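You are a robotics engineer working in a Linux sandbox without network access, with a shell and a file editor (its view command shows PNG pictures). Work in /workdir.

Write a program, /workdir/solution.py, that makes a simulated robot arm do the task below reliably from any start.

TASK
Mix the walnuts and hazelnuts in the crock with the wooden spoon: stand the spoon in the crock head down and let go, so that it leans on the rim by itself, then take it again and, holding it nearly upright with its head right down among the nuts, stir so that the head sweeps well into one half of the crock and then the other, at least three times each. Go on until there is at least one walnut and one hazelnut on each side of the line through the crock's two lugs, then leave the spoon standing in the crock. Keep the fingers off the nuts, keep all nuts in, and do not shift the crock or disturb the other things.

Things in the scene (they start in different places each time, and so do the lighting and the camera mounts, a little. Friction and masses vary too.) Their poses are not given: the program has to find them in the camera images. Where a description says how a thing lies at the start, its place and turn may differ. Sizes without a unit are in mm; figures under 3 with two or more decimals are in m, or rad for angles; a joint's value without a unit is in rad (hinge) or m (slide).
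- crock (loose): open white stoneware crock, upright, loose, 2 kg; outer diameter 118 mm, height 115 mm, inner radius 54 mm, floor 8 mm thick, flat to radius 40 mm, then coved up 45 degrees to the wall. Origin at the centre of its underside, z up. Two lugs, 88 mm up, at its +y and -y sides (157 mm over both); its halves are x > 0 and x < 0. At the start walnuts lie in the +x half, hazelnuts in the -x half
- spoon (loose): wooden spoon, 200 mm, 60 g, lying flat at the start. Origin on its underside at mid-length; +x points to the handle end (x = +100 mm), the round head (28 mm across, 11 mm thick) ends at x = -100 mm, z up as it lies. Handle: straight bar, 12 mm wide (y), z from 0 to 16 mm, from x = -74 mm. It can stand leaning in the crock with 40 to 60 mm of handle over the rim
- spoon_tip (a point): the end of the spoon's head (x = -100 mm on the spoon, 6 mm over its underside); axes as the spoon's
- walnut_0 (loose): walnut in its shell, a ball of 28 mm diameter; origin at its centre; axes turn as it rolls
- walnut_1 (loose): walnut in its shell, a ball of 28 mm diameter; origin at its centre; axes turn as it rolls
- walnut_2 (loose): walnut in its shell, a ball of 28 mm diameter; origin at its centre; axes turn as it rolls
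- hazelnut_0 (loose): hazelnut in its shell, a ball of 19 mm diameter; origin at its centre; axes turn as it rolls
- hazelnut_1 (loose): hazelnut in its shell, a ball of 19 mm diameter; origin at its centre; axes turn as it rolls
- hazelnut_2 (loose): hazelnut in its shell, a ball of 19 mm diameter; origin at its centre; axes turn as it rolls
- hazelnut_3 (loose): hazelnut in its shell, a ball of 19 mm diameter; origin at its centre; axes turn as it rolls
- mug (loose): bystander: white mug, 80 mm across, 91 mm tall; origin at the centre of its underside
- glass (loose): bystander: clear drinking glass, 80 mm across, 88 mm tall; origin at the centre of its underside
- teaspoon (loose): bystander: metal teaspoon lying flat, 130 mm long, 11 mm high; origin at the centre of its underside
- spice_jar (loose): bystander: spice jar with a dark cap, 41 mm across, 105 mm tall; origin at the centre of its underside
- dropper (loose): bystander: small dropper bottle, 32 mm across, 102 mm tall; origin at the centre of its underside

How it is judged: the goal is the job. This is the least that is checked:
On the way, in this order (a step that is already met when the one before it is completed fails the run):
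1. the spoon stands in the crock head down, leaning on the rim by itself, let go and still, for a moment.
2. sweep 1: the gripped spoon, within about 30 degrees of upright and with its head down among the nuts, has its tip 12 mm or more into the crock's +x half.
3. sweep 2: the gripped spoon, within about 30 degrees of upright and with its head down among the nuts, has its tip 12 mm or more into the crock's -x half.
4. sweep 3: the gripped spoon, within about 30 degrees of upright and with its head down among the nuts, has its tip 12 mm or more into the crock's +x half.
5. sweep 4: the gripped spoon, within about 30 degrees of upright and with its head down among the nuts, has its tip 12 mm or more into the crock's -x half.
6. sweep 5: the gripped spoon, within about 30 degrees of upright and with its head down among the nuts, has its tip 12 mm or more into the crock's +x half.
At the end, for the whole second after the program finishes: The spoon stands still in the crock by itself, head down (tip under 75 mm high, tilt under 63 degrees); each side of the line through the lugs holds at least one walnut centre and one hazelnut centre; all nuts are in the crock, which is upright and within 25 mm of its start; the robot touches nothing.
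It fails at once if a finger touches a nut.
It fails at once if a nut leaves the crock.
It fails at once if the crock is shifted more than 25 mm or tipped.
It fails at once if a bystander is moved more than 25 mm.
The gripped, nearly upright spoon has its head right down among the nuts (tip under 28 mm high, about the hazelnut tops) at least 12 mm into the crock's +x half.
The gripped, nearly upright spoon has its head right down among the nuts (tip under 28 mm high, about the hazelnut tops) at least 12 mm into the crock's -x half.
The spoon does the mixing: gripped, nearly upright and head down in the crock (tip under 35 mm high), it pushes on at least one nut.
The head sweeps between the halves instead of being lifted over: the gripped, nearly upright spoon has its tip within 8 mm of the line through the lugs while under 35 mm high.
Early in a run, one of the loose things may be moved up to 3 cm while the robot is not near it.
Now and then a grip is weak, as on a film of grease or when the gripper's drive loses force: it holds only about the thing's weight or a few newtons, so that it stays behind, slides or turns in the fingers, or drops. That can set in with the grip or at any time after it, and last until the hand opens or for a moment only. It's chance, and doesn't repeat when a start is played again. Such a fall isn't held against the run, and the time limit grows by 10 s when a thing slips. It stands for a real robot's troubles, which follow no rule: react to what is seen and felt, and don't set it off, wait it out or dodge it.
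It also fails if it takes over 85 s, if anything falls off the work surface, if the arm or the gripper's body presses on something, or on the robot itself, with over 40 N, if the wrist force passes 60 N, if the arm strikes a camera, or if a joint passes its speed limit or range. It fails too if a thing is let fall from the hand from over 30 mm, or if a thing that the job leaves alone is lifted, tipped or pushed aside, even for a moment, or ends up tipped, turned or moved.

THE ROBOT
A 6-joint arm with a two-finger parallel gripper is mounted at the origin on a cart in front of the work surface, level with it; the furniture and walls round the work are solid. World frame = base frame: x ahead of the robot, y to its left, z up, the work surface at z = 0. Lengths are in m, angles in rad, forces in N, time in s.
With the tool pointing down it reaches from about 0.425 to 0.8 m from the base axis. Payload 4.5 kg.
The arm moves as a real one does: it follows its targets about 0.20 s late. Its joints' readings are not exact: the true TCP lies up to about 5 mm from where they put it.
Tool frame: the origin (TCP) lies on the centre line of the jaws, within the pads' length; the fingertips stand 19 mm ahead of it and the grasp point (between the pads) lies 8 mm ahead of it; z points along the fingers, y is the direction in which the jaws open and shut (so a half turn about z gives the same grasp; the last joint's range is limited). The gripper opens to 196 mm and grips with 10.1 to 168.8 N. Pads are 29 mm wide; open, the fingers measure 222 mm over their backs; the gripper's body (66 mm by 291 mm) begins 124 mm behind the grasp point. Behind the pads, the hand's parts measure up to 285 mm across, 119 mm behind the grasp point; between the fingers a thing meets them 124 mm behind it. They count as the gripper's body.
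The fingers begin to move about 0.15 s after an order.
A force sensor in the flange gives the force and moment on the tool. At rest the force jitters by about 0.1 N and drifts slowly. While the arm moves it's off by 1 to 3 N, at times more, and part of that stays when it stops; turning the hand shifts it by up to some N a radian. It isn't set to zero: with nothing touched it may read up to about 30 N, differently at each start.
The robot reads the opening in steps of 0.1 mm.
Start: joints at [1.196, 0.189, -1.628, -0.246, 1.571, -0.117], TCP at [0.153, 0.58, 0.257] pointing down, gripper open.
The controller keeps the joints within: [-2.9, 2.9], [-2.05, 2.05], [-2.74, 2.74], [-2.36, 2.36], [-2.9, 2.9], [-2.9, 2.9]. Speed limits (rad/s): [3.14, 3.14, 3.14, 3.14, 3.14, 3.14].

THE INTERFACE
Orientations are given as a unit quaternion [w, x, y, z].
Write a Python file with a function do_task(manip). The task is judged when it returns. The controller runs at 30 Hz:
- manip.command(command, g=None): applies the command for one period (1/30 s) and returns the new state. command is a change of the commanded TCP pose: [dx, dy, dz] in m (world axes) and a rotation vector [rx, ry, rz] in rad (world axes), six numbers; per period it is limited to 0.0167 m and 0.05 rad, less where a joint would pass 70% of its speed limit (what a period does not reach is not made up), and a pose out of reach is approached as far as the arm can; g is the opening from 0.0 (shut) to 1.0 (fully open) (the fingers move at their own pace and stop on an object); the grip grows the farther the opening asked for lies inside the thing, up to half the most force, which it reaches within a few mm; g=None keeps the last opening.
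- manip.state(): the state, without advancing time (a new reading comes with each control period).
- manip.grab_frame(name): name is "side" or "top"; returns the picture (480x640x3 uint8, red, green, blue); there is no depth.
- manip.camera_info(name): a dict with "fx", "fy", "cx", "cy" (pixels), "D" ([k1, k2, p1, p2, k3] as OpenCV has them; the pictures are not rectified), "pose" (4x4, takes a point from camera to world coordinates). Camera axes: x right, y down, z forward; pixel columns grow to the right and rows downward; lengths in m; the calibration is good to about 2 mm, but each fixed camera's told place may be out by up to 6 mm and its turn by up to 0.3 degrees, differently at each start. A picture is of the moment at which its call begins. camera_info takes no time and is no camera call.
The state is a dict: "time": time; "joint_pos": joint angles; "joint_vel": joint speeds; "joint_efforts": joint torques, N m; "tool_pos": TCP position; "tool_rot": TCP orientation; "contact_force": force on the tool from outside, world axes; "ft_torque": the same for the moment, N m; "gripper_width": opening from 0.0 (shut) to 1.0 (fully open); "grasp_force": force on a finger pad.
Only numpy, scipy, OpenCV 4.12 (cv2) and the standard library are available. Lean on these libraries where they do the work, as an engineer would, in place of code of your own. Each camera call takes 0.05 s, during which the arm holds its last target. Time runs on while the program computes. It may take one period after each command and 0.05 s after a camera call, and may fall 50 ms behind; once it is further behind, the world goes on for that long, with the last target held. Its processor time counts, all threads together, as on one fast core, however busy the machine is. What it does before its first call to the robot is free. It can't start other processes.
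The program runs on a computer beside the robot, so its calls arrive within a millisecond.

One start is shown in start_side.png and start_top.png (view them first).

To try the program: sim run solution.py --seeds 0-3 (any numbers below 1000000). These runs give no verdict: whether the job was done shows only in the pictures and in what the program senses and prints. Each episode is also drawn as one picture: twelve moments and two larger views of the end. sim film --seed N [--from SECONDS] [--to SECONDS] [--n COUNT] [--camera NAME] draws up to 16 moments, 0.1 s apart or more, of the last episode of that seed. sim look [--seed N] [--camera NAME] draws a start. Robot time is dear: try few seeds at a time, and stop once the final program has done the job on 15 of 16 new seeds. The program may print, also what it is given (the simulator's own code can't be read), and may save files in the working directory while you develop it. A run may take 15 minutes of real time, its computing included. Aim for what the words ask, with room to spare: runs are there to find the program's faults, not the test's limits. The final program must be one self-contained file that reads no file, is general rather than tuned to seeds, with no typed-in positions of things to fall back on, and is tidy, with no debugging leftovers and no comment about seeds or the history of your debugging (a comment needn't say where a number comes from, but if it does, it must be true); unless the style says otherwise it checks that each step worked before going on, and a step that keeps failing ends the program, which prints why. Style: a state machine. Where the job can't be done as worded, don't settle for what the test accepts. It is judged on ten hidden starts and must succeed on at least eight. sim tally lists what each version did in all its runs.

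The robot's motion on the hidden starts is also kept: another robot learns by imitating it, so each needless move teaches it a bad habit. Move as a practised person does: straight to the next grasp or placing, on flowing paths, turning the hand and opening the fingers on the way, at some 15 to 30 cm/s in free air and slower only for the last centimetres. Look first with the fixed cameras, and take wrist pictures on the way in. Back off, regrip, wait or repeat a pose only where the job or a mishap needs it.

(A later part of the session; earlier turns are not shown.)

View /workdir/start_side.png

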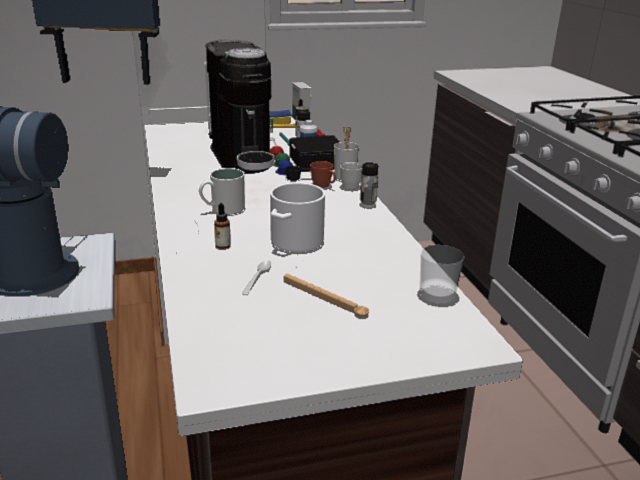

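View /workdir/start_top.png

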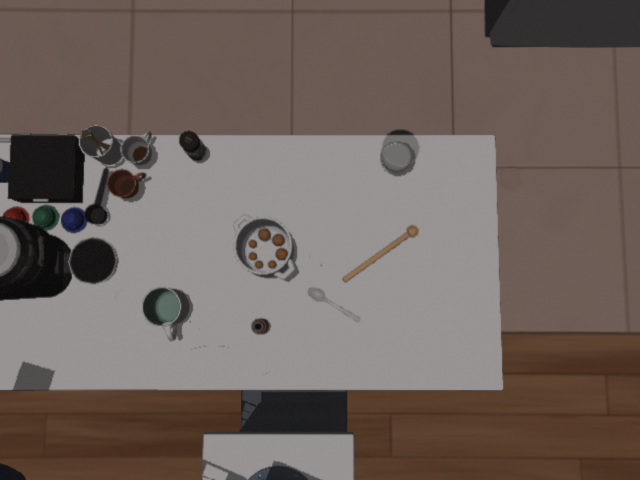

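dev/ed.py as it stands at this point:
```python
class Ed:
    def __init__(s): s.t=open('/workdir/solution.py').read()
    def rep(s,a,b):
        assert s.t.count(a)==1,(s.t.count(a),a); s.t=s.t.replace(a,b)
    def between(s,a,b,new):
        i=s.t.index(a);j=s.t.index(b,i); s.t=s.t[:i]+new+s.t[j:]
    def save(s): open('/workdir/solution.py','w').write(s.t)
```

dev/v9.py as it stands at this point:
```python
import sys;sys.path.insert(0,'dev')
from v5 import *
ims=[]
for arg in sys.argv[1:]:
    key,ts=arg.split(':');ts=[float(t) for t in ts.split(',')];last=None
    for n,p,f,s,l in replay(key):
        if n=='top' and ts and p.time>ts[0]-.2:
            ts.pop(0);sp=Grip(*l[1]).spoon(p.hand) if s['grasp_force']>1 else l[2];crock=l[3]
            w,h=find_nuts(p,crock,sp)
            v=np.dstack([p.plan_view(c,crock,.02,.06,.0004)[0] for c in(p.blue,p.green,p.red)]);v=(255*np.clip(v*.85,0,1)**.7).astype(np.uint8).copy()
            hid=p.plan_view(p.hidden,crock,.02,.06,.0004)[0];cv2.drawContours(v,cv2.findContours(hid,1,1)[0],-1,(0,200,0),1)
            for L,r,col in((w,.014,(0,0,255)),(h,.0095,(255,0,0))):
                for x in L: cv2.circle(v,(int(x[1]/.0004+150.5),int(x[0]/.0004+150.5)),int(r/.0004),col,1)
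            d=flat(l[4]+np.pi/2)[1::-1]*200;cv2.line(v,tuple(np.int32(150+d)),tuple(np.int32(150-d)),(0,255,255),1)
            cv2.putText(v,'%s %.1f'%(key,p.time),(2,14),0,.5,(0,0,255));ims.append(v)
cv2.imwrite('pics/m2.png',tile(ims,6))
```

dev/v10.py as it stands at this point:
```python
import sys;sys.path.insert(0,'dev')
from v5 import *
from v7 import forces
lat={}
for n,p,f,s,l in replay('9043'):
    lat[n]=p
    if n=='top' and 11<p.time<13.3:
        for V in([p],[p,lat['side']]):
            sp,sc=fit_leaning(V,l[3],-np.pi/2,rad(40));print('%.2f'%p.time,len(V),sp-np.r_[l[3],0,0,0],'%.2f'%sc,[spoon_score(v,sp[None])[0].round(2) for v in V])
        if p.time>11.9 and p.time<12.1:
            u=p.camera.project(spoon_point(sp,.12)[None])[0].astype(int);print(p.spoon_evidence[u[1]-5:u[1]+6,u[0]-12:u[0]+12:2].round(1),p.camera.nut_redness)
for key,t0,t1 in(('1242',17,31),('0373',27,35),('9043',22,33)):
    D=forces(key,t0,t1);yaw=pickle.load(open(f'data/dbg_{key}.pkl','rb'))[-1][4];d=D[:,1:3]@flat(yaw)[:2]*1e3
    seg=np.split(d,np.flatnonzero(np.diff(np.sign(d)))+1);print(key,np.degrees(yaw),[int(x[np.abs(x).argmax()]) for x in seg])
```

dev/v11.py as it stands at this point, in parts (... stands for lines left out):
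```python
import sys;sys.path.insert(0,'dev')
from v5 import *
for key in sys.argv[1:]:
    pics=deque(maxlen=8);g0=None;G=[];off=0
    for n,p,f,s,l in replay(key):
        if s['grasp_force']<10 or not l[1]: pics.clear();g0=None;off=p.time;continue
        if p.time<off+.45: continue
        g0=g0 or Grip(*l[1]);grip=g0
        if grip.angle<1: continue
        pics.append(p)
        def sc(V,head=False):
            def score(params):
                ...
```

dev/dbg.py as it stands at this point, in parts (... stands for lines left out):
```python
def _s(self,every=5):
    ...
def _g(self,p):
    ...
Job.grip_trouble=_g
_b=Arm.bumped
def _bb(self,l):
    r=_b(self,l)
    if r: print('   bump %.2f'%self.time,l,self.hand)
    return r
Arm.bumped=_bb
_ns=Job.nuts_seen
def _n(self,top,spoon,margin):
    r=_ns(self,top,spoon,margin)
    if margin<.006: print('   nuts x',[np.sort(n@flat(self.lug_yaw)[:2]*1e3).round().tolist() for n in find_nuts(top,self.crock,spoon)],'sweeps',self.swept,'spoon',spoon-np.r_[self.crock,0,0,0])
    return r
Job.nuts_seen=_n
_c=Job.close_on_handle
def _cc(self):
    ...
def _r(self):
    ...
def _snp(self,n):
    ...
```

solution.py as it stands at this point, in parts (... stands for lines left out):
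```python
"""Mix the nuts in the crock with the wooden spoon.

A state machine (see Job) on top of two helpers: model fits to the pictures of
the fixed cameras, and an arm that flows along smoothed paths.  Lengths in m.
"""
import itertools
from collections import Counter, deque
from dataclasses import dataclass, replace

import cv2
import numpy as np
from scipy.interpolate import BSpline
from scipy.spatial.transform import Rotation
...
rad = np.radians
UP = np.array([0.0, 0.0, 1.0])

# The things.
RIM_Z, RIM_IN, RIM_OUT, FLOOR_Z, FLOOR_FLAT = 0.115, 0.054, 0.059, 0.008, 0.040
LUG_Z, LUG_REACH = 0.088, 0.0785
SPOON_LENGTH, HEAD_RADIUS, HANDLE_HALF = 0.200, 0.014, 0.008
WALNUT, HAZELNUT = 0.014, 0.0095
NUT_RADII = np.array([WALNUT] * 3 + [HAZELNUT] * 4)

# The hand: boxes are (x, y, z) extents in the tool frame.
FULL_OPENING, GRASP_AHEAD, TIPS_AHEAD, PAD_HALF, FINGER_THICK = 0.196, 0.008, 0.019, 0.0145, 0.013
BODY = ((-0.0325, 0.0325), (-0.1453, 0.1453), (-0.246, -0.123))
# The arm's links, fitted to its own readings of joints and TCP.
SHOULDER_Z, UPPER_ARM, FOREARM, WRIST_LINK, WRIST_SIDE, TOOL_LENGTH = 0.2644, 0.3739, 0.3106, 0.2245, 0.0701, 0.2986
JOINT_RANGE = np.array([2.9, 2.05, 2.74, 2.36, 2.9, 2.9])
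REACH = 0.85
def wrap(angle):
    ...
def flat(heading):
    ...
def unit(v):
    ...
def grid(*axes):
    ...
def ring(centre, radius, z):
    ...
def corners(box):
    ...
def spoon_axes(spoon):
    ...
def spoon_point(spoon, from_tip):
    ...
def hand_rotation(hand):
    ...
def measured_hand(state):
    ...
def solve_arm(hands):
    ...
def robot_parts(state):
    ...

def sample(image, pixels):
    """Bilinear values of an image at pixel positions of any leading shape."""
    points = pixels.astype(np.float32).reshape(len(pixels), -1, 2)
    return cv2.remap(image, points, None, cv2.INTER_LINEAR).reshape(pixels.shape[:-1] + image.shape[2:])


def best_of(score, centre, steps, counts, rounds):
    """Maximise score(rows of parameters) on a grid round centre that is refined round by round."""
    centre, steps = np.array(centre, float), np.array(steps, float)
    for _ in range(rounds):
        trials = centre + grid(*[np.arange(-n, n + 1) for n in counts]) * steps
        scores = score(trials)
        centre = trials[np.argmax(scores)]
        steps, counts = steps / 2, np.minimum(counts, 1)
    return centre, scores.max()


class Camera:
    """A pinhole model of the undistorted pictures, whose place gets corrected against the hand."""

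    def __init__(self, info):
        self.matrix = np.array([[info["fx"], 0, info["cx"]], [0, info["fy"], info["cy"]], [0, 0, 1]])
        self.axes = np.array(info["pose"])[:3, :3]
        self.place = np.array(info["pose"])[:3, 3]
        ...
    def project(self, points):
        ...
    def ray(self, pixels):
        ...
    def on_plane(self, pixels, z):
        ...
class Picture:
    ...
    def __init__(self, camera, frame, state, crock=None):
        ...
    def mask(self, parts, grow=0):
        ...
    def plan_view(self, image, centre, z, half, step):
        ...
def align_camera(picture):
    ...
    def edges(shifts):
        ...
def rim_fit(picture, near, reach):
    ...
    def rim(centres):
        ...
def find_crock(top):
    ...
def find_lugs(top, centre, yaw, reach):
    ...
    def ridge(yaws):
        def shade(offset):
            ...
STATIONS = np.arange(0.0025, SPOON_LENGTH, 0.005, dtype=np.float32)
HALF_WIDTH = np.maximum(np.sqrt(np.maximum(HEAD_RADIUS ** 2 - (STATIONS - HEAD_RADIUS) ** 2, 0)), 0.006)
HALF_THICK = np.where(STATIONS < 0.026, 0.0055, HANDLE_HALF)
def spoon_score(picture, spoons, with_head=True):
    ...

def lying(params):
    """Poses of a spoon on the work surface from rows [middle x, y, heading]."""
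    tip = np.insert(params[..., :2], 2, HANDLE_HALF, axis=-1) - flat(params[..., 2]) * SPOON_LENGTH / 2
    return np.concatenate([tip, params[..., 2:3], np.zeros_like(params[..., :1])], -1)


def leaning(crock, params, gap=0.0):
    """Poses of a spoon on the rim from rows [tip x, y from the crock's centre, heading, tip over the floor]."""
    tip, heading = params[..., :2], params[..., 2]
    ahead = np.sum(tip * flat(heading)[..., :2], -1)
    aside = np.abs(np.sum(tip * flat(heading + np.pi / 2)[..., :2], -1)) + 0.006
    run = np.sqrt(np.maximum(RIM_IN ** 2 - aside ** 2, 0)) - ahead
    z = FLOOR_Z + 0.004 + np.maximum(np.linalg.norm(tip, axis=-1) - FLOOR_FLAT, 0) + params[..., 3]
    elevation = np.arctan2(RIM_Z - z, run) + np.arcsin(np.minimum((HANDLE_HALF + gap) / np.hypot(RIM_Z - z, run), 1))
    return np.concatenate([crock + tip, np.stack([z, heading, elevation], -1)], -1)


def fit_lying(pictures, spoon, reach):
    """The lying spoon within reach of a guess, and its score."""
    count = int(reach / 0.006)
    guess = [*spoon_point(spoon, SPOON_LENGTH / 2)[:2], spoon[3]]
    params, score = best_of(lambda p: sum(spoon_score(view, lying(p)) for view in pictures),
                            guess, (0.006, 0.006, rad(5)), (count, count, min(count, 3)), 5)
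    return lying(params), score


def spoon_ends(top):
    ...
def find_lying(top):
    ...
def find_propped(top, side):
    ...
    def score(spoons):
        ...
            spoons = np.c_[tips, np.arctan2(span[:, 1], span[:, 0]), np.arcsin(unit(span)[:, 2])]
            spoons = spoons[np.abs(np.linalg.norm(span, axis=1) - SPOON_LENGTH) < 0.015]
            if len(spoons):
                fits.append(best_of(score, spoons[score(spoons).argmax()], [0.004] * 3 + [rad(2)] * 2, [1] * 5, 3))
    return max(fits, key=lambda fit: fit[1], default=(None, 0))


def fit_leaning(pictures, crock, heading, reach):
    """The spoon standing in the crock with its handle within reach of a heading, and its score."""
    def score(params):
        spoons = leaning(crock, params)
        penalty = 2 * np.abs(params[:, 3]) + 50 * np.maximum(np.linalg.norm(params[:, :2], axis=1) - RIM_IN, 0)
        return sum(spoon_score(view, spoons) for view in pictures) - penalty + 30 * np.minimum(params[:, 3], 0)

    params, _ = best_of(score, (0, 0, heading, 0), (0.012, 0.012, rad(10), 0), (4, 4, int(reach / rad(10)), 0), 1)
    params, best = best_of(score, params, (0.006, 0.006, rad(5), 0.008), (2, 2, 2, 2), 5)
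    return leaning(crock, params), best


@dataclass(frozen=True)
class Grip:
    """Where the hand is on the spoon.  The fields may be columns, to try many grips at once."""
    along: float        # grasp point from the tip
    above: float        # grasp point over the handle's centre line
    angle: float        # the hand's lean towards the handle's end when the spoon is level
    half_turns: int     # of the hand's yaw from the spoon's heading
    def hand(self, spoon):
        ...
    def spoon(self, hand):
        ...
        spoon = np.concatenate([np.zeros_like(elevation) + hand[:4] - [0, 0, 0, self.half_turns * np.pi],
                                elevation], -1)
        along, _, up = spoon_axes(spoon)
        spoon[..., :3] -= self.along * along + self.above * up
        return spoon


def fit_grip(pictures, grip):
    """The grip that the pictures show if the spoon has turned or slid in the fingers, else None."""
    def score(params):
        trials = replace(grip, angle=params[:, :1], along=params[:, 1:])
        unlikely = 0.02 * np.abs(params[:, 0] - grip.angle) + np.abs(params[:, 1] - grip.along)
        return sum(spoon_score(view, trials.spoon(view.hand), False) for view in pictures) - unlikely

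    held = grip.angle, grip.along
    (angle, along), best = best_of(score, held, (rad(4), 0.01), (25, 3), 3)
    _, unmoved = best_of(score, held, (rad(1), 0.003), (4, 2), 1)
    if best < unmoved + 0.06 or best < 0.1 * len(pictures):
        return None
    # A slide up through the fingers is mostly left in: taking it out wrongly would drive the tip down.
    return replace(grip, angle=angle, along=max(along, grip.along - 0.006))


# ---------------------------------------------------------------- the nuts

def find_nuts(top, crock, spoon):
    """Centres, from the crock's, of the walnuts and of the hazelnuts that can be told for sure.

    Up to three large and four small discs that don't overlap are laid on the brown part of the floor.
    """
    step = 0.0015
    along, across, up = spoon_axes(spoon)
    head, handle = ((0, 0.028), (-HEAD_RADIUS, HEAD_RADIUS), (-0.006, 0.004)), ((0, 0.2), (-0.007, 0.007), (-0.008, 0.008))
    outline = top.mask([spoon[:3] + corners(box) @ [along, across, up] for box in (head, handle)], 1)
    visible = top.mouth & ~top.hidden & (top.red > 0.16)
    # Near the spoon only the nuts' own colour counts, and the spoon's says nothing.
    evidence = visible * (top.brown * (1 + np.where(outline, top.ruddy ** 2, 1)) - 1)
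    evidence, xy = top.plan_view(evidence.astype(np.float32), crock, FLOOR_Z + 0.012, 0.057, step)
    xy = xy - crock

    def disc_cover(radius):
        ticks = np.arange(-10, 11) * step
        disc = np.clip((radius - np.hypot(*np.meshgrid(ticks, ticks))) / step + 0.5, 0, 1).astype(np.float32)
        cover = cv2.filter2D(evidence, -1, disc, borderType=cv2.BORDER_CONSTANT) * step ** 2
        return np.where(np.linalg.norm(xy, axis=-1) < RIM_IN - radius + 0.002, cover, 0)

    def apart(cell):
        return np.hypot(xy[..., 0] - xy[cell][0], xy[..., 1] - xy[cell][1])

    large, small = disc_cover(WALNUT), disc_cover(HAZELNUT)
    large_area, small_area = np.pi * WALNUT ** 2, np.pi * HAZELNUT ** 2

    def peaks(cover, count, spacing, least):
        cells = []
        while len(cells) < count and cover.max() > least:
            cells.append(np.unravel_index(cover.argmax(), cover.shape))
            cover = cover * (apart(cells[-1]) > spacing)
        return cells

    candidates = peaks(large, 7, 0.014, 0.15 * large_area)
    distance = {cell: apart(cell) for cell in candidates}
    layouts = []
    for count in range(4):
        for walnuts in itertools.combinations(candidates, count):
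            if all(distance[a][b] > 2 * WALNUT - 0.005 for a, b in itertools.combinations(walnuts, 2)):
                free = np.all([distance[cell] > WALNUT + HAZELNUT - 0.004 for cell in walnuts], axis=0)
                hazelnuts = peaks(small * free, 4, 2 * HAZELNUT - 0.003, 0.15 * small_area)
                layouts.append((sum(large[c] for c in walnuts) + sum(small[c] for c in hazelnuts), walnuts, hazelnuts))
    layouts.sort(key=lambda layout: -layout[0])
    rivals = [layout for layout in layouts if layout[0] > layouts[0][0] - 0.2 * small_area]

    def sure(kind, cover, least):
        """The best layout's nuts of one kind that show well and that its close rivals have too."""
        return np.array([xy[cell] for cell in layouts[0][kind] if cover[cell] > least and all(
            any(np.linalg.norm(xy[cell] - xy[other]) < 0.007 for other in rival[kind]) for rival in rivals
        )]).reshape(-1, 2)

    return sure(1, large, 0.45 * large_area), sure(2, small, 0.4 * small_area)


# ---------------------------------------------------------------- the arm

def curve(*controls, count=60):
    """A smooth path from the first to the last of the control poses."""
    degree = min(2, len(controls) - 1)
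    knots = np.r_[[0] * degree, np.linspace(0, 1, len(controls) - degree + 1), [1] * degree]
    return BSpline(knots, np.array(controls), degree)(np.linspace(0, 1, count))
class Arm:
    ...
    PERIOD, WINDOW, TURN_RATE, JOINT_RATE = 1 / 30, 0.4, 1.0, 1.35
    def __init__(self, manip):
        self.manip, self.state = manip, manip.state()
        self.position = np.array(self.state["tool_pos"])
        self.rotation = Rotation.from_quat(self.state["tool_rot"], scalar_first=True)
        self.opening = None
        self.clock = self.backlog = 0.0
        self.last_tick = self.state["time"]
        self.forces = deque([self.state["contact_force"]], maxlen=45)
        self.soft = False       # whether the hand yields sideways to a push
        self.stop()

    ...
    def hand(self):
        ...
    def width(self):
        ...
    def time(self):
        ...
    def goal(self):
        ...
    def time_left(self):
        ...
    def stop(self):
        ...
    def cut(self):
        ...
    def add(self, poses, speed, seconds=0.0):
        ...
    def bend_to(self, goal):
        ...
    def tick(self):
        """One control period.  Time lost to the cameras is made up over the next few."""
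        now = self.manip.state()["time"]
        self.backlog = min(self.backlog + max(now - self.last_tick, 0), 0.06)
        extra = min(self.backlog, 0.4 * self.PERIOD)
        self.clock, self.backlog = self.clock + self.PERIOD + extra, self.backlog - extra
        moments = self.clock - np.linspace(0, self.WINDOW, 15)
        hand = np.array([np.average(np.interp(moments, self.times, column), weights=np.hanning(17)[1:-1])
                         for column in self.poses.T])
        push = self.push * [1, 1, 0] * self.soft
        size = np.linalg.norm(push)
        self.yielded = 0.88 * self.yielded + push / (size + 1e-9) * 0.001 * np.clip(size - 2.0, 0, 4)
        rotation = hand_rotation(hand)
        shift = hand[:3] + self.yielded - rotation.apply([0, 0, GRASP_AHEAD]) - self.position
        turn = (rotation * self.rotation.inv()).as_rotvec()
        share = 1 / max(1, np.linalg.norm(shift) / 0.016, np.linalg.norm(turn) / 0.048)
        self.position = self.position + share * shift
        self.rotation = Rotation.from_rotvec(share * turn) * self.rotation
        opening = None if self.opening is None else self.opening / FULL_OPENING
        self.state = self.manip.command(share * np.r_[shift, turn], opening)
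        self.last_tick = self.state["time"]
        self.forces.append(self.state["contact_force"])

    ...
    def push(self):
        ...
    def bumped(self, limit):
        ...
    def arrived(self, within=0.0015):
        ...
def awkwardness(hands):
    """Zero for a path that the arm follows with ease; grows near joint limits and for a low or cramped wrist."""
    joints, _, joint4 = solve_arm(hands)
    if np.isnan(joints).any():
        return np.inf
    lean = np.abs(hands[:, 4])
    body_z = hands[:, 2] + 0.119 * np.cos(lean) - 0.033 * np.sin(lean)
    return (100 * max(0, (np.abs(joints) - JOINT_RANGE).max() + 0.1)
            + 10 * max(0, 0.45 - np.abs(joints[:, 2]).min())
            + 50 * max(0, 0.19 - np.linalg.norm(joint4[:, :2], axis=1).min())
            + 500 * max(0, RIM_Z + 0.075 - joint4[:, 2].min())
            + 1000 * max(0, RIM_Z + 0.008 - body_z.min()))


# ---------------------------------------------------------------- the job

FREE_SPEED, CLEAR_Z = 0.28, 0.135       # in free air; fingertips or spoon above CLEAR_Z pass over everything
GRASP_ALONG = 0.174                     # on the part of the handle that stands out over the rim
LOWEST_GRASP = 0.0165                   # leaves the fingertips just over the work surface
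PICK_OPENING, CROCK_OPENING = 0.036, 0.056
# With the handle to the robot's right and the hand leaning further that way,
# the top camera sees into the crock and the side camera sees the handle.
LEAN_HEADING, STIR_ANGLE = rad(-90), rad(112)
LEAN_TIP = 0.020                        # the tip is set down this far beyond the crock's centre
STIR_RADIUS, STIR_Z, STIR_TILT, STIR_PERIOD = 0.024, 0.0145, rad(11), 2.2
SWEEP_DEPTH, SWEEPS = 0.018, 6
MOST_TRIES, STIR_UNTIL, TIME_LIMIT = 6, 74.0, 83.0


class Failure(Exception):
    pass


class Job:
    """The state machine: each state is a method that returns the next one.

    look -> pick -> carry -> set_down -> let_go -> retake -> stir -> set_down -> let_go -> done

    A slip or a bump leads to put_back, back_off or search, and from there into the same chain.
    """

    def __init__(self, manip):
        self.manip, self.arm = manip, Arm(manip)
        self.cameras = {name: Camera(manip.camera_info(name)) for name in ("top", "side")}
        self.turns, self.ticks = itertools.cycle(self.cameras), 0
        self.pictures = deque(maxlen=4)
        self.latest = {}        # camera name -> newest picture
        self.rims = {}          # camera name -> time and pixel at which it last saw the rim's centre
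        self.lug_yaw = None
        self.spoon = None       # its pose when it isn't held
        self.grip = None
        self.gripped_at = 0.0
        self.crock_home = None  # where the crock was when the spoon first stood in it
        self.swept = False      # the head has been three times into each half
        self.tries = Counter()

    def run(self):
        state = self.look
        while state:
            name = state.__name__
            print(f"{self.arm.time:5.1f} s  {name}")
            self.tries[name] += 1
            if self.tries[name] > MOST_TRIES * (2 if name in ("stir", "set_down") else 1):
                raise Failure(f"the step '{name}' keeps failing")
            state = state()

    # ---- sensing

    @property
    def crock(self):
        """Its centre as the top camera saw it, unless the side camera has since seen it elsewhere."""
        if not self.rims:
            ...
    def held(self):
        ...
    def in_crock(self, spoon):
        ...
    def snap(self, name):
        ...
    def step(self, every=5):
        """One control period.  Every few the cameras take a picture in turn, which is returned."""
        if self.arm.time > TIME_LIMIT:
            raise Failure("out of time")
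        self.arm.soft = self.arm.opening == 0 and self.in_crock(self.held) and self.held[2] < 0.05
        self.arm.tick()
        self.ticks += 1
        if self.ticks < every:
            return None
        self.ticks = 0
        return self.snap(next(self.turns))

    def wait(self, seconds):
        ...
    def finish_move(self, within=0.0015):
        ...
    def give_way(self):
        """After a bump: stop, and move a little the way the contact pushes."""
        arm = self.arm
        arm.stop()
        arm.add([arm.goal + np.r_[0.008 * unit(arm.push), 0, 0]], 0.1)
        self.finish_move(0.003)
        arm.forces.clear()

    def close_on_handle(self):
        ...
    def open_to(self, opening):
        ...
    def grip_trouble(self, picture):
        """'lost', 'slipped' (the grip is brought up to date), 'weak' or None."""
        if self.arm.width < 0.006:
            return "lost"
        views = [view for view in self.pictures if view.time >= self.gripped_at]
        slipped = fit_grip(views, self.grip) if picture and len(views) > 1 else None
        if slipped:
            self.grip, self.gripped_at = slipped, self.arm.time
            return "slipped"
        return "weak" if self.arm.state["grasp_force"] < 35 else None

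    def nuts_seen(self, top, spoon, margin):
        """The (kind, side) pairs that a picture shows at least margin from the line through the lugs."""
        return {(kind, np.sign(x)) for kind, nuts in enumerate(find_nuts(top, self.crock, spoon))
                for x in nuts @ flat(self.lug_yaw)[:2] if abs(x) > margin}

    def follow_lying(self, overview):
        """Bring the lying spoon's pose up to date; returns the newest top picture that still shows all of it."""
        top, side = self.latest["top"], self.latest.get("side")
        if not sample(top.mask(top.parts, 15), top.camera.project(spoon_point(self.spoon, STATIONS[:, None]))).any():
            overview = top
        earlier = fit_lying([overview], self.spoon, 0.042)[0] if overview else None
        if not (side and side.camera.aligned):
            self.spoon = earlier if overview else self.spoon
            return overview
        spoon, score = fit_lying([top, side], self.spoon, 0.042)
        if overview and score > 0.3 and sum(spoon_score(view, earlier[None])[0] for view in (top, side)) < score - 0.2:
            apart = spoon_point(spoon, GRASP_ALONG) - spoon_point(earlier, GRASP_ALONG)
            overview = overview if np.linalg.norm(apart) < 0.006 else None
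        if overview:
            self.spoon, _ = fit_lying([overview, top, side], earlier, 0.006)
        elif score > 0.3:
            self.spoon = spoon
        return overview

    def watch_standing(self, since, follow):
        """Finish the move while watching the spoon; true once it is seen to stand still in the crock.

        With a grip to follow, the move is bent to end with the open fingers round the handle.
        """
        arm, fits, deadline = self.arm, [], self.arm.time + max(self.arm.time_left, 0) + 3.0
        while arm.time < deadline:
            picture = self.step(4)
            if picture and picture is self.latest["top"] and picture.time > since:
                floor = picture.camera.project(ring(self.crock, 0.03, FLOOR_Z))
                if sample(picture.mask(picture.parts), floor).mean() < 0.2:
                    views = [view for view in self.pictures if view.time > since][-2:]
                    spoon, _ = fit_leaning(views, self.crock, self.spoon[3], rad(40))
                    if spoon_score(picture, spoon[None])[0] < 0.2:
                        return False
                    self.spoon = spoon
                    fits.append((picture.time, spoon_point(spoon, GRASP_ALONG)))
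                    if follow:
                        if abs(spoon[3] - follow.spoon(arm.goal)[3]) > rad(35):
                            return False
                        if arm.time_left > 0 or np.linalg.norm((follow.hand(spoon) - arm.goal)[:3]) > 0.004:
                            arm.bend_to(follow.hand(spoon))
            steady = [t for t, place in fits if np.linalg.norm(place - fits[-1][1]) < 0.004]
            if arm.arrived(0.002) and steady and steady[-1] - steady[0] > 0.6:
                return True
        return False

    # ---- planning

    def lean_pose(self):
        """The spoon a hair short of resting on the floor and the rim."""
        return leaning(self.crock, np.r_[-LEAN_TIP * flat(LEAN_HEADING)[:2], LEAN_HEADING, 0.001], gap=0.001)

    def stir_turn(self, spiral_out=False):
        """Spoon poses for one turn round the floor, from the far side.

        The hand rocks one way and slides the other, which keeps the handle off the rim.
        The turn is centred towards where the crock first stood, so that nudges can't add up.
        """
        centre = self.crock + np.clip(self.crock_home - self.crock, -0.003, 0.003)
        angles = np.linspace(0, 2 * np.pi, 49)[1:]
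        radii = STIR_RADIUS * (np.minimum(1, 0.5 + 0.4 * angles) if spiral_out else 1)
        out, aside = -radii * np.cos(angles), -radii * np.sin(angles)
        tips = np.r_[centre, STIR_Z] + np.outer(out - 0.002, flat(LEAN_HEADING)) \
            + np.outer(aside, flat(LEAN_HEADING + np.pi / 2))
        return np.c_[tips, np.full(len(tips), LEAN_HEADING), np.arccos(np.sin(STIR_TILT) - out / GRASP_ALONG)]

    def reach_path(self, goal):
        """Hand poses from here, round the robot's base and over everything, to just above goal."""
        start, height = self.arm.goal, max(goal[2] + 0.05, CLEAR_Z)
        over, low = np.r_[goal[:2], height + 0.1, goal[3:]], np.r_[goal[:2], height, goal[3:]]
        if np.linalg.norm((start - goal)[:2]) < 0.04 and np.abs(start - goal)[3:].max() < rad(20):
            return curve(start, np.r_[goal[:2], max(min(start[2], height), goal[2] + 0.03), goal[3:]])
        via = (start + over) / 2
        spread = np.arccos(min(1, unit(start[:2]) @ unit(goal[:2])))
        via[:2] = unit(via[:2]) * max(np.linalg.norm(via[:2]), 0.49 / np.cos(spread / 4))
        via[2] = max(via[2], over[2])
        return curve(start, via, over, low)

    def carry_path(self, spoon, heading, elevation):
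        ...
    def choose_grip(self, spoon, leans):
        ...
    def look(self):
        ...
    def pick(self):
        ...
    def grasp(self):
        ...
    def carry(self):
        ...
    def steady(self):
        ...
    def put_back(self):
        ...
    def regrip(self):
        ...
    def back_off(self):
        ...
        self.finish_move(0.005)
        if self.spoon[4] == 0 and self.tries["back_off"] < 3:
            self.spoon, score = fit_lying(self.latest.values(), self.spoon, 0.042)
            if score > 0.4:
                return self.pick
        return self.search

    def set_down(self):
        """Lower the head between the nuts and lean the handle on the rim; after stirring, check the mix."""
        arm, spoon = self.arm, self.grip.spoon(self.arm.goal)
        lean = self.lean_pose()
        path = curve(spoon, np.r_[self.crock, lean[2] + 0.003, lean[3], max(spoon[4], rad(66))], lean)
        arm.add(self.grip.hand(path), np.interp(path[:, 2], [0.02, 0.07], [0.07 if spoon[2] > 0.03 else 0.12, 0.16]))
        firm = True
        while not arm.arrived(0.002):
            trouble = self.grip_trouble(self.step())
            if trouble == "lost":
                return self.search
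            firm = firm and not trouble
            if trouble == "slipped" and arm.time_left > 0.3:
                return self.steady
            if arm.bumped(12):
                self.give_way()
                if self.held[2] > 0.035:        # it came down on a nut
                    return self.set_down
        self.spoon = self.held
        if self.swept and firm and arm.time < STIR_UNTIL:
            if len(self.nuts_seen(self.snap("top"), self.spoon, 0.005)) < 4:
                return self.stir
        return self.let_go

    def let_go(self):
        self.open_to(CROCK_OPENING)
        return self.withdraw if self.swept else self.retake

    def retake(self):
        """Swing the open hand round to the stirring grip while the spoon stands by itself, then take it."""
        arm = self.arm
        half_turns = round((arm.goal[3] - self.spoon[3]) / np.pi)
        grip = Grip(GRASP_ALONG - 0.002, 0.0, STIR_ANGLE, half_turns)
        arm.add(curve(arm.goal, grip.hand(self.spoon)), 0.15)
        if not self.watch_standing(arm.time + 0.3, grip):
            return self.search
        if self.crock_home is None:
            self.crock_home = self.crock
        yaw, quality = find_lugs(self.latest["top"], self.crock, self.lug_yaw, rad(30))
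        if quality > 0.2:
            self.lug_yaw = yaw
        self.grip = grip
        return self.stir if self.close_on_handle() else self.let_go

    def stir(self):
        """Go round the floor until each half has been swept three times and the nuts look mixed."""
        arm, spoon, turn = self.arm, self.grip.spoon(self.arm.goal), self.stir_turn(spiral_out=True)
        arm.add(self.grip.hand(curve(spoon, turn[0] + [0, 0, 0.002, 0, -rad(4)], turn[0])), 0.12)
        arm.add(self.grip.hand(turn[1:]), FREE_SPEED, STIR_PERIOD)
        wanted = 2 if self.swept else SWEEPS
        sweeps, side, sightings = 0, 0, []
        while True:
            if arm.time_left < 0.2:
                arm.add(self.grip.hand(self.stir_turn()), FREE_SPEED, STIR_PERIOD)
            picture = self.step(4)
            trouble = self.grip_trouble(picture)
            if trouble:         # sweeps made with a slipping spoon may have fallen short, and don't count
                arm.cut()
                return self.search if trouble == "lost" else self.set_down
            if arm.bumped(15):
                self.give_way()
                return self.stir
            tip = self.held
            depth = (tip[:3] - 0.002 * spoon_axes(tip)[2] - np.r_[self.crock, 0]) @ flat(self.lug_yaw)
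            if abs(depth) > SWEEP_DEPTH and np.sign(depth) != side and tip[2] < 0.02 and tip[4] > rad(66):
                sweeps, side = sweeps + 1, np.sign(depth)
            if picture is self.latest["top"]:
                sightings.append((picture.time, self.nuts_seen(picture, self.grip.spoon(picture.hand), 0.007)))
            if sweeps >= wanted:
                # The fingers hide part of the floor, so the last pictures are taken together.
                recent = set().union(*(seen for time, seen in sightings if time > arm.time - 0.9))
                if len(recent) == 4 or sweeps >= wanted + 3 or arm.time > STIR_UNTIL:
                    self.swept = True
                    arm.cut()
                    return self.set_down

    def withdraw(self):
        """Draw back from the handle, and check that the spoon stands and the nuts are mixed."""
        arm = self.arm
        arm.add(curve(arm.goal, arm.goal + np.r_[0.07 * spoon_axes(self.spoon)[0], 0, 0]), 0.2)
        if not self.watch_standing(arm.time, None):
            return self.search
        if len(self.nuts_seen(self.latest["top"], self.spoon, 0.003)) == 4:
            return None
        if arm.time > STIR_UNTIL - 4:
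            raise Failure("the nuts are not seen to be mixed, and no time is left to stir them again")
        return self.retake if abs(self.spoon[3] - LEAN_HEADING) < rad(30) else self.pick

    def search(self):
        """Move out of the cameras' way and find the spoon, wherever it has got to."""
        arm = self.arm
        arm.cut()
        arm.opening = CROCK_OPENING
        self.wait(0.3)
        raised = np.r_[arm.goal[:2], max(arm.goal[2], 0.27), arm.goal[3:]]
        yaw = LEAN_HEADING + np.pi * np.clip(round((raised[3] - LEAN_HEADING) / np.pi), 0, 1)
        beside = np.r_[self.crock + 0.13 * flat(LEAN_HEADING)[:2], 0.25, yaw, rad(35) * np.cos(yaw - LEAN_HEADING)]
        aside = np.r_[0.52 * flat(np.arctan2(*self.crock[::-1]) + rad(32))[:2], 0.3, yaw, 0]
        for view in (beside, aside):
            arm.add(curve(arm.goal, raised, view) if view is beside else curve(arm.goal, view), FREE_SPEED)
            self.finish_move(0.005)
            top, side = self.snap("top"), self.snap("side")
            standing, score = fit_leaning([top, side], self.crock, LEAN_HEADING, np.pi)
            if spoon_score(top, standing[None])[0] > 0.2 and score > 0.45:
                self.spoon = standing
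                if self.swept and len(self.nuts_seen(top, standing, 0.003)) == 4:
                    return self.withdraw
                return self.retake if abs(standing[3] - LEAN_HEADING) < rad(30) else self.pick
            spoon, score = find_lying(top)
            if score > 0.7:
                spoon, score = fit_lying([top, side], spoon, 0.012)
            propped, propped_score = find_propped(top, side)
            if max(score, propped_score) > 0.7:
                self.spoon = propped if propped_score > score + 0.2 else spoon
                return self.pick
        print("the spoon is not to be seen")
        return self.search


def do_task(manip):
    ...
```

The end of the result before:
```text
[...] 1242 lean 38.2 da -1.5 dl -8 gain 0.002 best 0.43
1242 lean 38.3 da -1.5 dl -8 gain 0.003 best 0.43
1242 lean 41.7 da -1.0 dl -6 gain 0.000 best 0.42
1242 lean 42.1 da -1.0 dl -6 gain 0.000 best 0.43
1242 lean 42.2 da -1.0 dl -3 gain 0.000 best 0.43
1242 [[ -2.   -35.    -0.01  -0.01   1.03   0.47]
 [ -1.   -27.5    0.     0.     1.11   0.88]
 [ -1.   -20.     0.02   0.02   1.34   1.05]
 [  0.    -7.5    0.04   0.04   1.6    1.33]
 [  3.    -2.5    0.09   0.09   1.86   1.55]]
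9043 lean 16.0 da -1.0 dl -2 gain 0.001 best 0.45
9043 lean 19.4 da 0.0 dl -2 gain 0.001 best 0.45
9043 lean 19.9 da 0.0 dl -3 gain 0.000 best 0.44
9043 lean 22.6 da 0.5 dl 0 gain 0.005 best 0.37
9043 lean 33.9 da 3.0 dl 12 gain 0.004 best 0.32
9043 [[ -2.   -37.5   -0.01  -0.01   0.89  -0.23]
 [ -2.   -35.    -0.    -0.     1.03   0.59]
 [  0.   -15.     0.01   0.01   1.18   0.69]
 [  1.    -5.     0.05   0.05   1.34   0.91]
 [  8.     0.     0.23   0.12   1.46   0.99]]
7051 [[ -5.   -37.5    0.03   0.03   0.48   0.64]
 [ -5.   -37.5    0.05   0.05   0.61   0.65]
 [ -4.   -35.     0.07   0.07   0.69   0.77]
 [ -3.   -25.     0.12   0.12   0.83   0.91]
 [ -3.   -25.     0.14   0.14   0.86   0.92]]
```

```bash
cd /workdir; python3 - <<'E'
import sys;sys.path.insert(0,'dev')
from ed import Ed
e=Ed()
e.between("def best_of(","class Camera",'''def best_of(score, centre, steps, counts, rounds):
    """Maximise score(rows of parameters) on a grid round centre, then climb with steps halved round by round."""
    centre, steps = np.array(centre, float), np.array(steps, float)
    for shrink in [1] + [0.5, 1] * (rounds - 1):
        steps = steps * shrink
        trials = centre + grid(*[np.arange(-n, n + 1) for n in counts]) * steps
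        scores = score(trials)
        centre, counts = trials[np.argmax(scores)], np.minimum(counts, 1)
    return centre, scores.max()


''')
e.between("def leaning(","def fit_lying",'''def leaning(crock, params, gap=0.0):
    """Poses of a spoon on the rim from rows [heading, tip ahead of and left of the crock's centre, tip's lift]."""
    heading, ahead, left, lift = np.moveaxis(params, -1, 0)
    tip = ahead[..., None] * flat(heading) + left[..., None] * flat(heading + np.pi / 2)
    run = np.sqrt(np.maximum(RIM_IN ** 2 - (np.abs(left) + 0.006) ** 2, 0)) - ahead
    z = FLOOR_Z + 0.004 + np.maximum(np.hypot(ahead, left) - FLOOR_FLAT, 0) + lift
    elevation = np.arctan2(RIM_Z - z, run) + np.arcsin(np.minimum((HANDLE_HALF + gap) / np.hypot(RIM_Z - z, run), 1))
    return np.concatenate([crock + tip[..., :2], np.stack([z, heading, elevation], -1)], -1)


''')
e.between("def fit_leaning(","@dataclass",'''def fit_leaning(pictures, crock, heading, reach):
    """The spoon standing in the crock with its handle within reach of a heading, and its score."""
    def score(params, views=pictures):
        lift, outside = params[:, 3], np.hypot(params[:, 1], params[:, 2]) - RIM_IN
        unlikely = 4 * np.abs(lift) + 50 * np.maximum(np.maximum(outside, -lift), 0)
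        return sum(spoon_score(view, leaning(crock, params)) for view in views) - unlikely

    params, _ = best_of(lambda p: score(p, pictures[:1]), (heading, -0.012, 0, 0), (rad(5), 0.016, 0.006, 0),
                        (int(reach / rad(5)), 2, 5, 0), 1)
    params, best = best_of(score, params, (rad(2.5), 0.005, 0.003, 0.008), (1, 2, 1, 2), 3)
    return leaning(crock, params), best


''')
e.rep("np.r_[-LEAN_TIP * flat(LEAN_HEADING)[:2], LEAN_HEADING, 0.001]","np.array([LEAN_HEADING, -LEAN_TIP, 0, 0.001])")
e.rep("views = [view for view in self.pictures if view.time > since][-2:]","views = [picture] + [view for view in [self.latest[\"side\"]] if view.time > since]")
e.between("def fit_grip(","\n\n# ---",'''def fit_grip(pictures, grip, doubt, with_head=False):
    """A new grip if the spoon has turned or slid in the fingers: one that beats the old by more than doubt."""
    def score(params):
        trials = replace(grip, angle=params[:, :1], along=params[:, 1:])
        unlikely = 0.02 * np.abs(params[:, 0] - grip.angle) + np.abs(params[:, 1] - grip.along)
        return sum(spoon_score(view, trials.spoon(view.hand), with_head) for view in pictures) - unlikely

    held = grip.angle, grip.along
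    (angle, along), best = best_of(score, held, (rad(4), 0.01), (25, 2), 3)
    _, unmoved = best_of(score, held, (rad(1), 0.003), (3 if with_head else 4, 2), 1)
    if best < unmoved + doubt or best < 0.1 * len(pictures):
        return None
    # A slide up through the fingers is mostly left in: taking it out wrongly would drive the tip down.
    return replace(grip, angle=angle, along=max(along, grip.along - 0.004))
''')
e.between('''        views = [view for view in self.pictures if view.time >= self.gripped_at]''','''        if slipped:''','''        # Among the nuts little of the spoon shows, so it takes more pictures to be sure.
        least, most, doubt = (5, 8, 0.3) if self.in_crock(self.held) else (2, 4, 0.08)
        views = [view for view in self.pictures if view.time >= self.gripped_at][-most:]
        slipped = fit_grip(views, self.grip, doubt) if picture and len(views) >= least else None
''')
e.rep("deque(maxlen=4)","deque(maxlen=8)")
e.between("def find_nuts(","# ---------------------------------------------------------------- the arm",'''def find_nuts(top, crock, spoon):
    """Centres, from the crock's, of the walnuts and of the hazelnuts that can be told for sure.

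    Up to three large and four small discs that don't overlap are laid on the brown part of the floor.
    """
    step = 0.0015
    boxes = (((0, 2 * HEAD_RADIUS), (-HEAD_RADIUS, HEAD_RADIUS), (-0.007, 0.004)),
             ((0, SPOON_LENGTH), (-0.007, 0.007), (-HANDLE_HALF, HANDLE_HALF)))
    near_spoon = top.mask([spoon[:3] + corners(box) @ spoon_axes(spoon) for box in boxes], 1)
    visible = top.mouth & ~top.hidden & (top.red > 0.16)
    # +1 for nut, -1 for floor, 0 where hidden; near the spoon only the nuts' own colour counts.
    evidence = visible * (top.brown * (1 + np.where(near_spoon, top.ruddy ** 2, 1)) - 1)
    evidence, xy = top.plan_view(evidence.astype(np.float32), crock, FLOOR_Z + 0.012, 0.057, step)
    xy = (xy - crock).astype(np.float32)

    @functools.cache
    def apart(cell):
        return np.linalg.norm(xy - xy[cell], axis=-1)

    def cover(image, radius):
        """Evidence under a nut at each cell, in hazelnut areas."""
        ticks = np.arange(-10, 11) * step
        disc = np.clip((radius - np.hypot(*np.meshgrid(ticks, ticks))) / step + 0.5, 0, 1).astype(np.float32)
        total = cv2.filter2D(image, -1, disc, borderType=cv2.BORDER_CONSTANT) * step ** 2 / (np.pi * HAZELNUT ** 2)
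        return np.where(np.linalg.norm(xy, axis=-1) < RIM_IN - radius + 0.002, total, 0)

    def peaks(image, count, spacing, least):
        cells = []
        while len(cells) < count and image.max() > least:
            cells.append(np.unravel_index(image.argmax(), image.shape))
            image = image * (apart(cells[-1]) > spacing)
        return cells

    large, small = cover(evidence, WALNUT), cover(evidence, HAZELNUT)
    candidates, layouts = peaks(large, 8, 0.011, 0.3), []
    for walnuts in itertools.chain(*(itertools.combinations(candidates, count) for count in range(4))):
        if all(apart(a)[b] > 2 * WALNUT - 0.004 for a, b in itertools.combinations(walnuts, 2)):
            free = np.all([apart(cell) > WALNUT + HAZELNUT - 0.003 for cell in walnuts], axis=0)
            hazelnuts = peaks(small * free, 4, 2 * HAZELNUT - 0.003, 0.15)
            layouts.append((sum(large[c] for c in walnuts) + sum(small[c] for c in hazelnuts), walnuts, hazelnuts))
    _, walnuts, hazelnuts = max(layouts, key=lambda layout: layout[0])
    walnuts = [cell for cell in walnuts if large[cell] > 1.05]      # more than a hazelnut could account for

    def is_hazelnut(cell):
        """It shows well, and can't be the visible part of a missing walnut."""
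        if len(walnuts) == 3:
            return small[cell] > 0.4
        taken = [apart(c) < WALNUT for c in walnuts] + [apart(c) < HAZELNUT for c in hazelnuts if apart(c)[cell] > 0.018]
        as_walnut = cover(np.where(np.any(taken, axis=0), np.float32(-1), evidence), WALNUT)
        return small[cell] > 0.55 and as_walnut[apart(cell) < 0.009].max() < small[cell] - 0.2

    return [np.array([xy[c] for c in cells]).reshape(-1, 2) for cells in (walnuts, filter(is_hazelnut, hazelnuts))]


''')
e.rep("import itertools\n","import functools\nimport itertools\n")
e.rep("WALNUT, HAZELNUT = 0.014, 0.0095\nNUT_RADII = np.array([WALNUT] * 3 + [HAZELNUT] * 4)\n","WALNUT, HAZELNUT = 0.014, 0.0095     # radii\n")
e.between("    def nuts_seen(","    def follow_lying",'''    def looks_mixed(self, top, spoon, margin):
        """Whether the picture shows both kinds of nut on both sides, at least margin from the line through the lugs."""
        depths = [nuts @ flat(self.lug_yaw)[:2] for nuts in find_nuts(top, self.crock, spoon)]
        return all((depth > margin).any() and (depth < -margin).any() for depth in depths)

''')
e.rep('len(self.nuts_seen(self.latest["top"], self.spoon, 0.003)) == 4','self.looks_mixed(self.latest["top"], self.spoon, 0.0035)')
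e.rep('len(self.nuts_seen(top, standing, 0.003)) == 4','self.looks_mixed(top, standing, 0.0035)')
e.rep("        arm.forces.clear()\n","        arm.forces = deque([arm.state[\"contact_force\"]], maxlen=arm.forces.maxlen)\n")
e.rep("self.soft = False       # whether the hand yields sideways to a push","self.soft = np.zeros(3)     # 1 for the axes along which the hand yields to a push")
e.rep("push = self.push * [1, 1, 0] * self.soft","push = self.push * self.soft")
e.rep("        self.arm.soft = self.arm.opening == 0 and self.in_crock(self.held) and self.held[2] < 0.05\n",
"        among_nuts = self.arm.opening == 0 and self.in_crock(self.held) and self.held[2] < 0.05\n        self.arm.soft = np.array([1, 1, self.state != self.stir]) * among_nuts\n")
e.between("        state = self.look\n","    # ---- sensing",'''        while self.state:
            name = self.state.__name__
            print(f"{self.arm.time:5.1f} s  {name}")
            self.tries[name] += 1
            if self.tries[name] > MOST_TRIES:
                raise Failure(f"the step '{name}' keeps failing")
            self.state = self.state()

''')
e.rep("        self.tries = Counter()\n","        self.state, self.tries = self.look, Counter()\n")
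e.rep("MOST_TRIES, STIR_UNTIL, TIME_LIMIT = 6,","MOST_TRIES, STIR_UNTIL, TIME_LIMIT = 9,")
e.rep("LEAN_TIP = 0.020 ","LEAN_TIP = 0.022 ")
e.rep("STIR_RADIUS, STIR_Z, STIR_TILT, STIR_PERIOD = 0.024, 0.0145, rad(11), 2.2\nSWEEP_DEPTH, SWEEPS = 0.018, 6",
"STIR_REACH, STIR_ACROSS = 0.025, 0.022  # of the tip: into the halves, and along the line through the lugs\nSTIR_Z, STIR_TILT, STIR_PERIOD = 0.0145, rad(10), 2.1\nSWEEP_DEPTH, SWEEPS = 0.017, 6")
e.between("    def stir_turn(","    def reach_path",'''    def stir_turn(self):
        """Spoon poses for one turn round the floor, from the side away from the hand back to there.

        The hand rocks one way and slides the other, which keeps the handle off the rim and the
        head from overhanging the nuts.  The turn is centred a little towards where the crock
        first stood, so that nudges can't add up.
        """
        centre = self.crock + np.clip(self.crock_home - self.crock, -0.002, 0.002)
        angles = LEAN_HEADING + np.pi + np.linspace(0, 2 * np.pi, 49)
        radii = STIR_ACROSS + (STIR_REACH - STIR_ACROSS) * np.cos(angles - self.lug_yaw) ** 2
        tips = np.r_[centre, STIR_Z] + radii[:, None] * flat(angles)
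        elevations = np.arccos(np.sin(STIR_TILT) - radii * np.cos(angles - LEAN_HEADING) / 0.14)
        return np.c_[tips, np.full(len(tips), LEAN_HEADING), elevations]

''')
e.between("    def stir(self):","    def withdraw",'''    def stir(self):
        """Go round the floor until each half has been swept three times and the nuts look mixed."""
        arm = self.arm
        arm.add(self.grip.hand(curve(self.grip.spoon(arm.goal), self.stir_turn()[0])), 0.12)
        sweeps, side, turns = 0, 0, 0
        while True:
            done = self.swept or sweeps >= SWEEPS
            if done and turns and arm.arrived(0.005):       # here the hand is least in the camera's way
                top = self.snap("top")
                if self.looks_mixed(top, self.grip.spoon(top.hand), 0.005) or arm.time > STIR_UNTIL:
                    self.swept = True
                    return self.set_down
            if arm.time_left < 0.1 and not (done and turns) or arm.arrived(0.005):
                if arm.time > STIR_UNTIL:
                    return self.set_down
                arm.add(self.grip.hand(self.stir_turn()), FREE_SPEED, STIR_PERIOD)
                turns += 1
            trouble = self.grip_trouble(self.step())
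            if trouble:         # sweeps made with a slipping spoon may have fallen short, and don't count
                arm.cut()
                return self.search if trouble == "lost" else self.set_down
            if arm.bumped(15):
                self.give_way()
                return self.stir
            spoon = self.held
            tip = spoon[:3] - 0.002 * spoon_axes(spoon)[2]      # the head is thinner than the handle
            depth = (tip[:2] - self.crock) @ flat(self.lug_yaw)[:2]
            if turns and abs(depth) > SWEEP_DEPTH and np.sign(depth) != side and tip[2] < 0.02 and spoon[4] > rad(66):
                sweeps, side = sweeps + 1, np.sign(depth)

''')
e.between("    def set_down(self):","    def let_go",'''    def set_down(self):
        """Lower the head between the nuts and lean the handle on the rim; after stirring, check the work."""
        arm, spoon, lean = self.arm, self.grip.spoon(self.arm.goal), self.lean_pose()
        if spoon[2] > 0.03:
            path = curve(spoon, np.r_[self.crock, lean[2] + 0.003, lean[3], max(spoon[4], rad(66))], lean)
            arm.add(self.grip.hand(path), np.interp(path[:, 2], [0.02, 0.07], [0.07, 0.16]))
        else:
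            arm.add(self.grip.hand(curve(spoon, lean)), 0.08)
        firm = True
        while not arm.arrived(0.002):
            trouble = self.grip_trouble(self.step())
            if trouble == "lost":
                return self.search
            firm = firm and not trouble
            if trouble == "slipped" and arm.time_left > 0.3:
                return self.steady
            if arm.bumped(12):
                self.give_way()
                if self.held[2] > 0.035:        # it came down on a nut
                    return self.set_down
        self.spoon = self.held
        if self.swept and arm.time < STIR_UNTIL:
            top = self.snap("top")
            if not self.sweeps_sure and firm and fit_grip([top], self.grip, 0.035, with_head=True):
                self.swept = False      # the spoon had shifted in the fingers unseen
                return self.let_go
            self.sweeps_sure = True
            if firm and not self.looks_mixed(top, self.spoon, 0.004):
                return self.stir
        return self.let_go

''')
e.rep("three times into each half\n","three times into each half\n        self.sweeps_sure = False    # and the grip was found unchanged afterwards\n")
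e.rep("self.lug_yaw = yaw\n","self.lug_yaw = yaw\n")
e.save()
d=open('dev/dbg.py').read()
d=d.replace("Job.nuts_seen","Job.looks_mixed").replace("if margin<.006: print('   nuts x',","print('   %.1f nuts x'%top.time,r,").replace(",'sweeps',self.swept,'spoon',",",")
open('dev/dbg.py','w').write(d)
E
python3 dev/v9.py 0373:35.2,38.9,42.8,44.1,52.1,53.3 1242:20,21,22,23,24,25,26,32,38.2,42.2 9043:18.2,18.6,19,19.4,25,25.4,33.9,35;  python3 dev/v10.py | grep '^1[0-9]\.'
```

View /workdir/pics/m2.png

```text
11.18 1 [ 0.0068  0.0422  0.0148 -1.7126  0.8629] 0.40 [np.float64(0.4)]
11.18 2 [ 0.0066  0.041   0.0135 -1.7126  0.8756] 0.56 [np.float64(0.4), np.float64(0.16)]
11.55 1 [ 0.0066  0.041   0.0135 -1.7126  0.8756] 0.39 [np.float64(0.39)]
11.55 2 [ 0.0062  0.041   0.0135 -1.7017  0.8756] 0.56 [np.float64(0.39), np.float64(0.17)]
11.92 1 [ 0.0066  0.041   0.0135 -1.7126  0.8756] 0.39 [np.float64(0.39)]
11.92 2 [ 0.0062  0.041   0.0135 -1.7017  0.8756] 0.55 [np.float64(0.38), np.float64(0.16)]
12.35 1 [ 0.0066  0.041   0.0135 -1.7126  0.8756] 0.39 [np.float64(0.39)]
12.35 2 [ 0.0062  0.041   0.0135 -1.7017  0.8756] 0.45 [np.float64(0.39), np.float64(0.07)]
12.78 1 [ 0.0071  0.0409  0.0135 -1.7235  0.8756] 0.38 [np.float64(0.38)]
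12.78 2 [ 0.0062  0.041   0.0135 -1.7017  0.8756] 0.45 [np.float64(0.38), np.float64(0.08)]
13.22 1 [ 0.0071  0.0409  0.0135 -1.7235  0.8756] 0.38 [np.float64(0.38)]
13.22 2 [ 0.0057  0.0411  0.0135 -1.6908  0.8756] 0.51 [np.float64(0.37), np.float64(0.14)]
```

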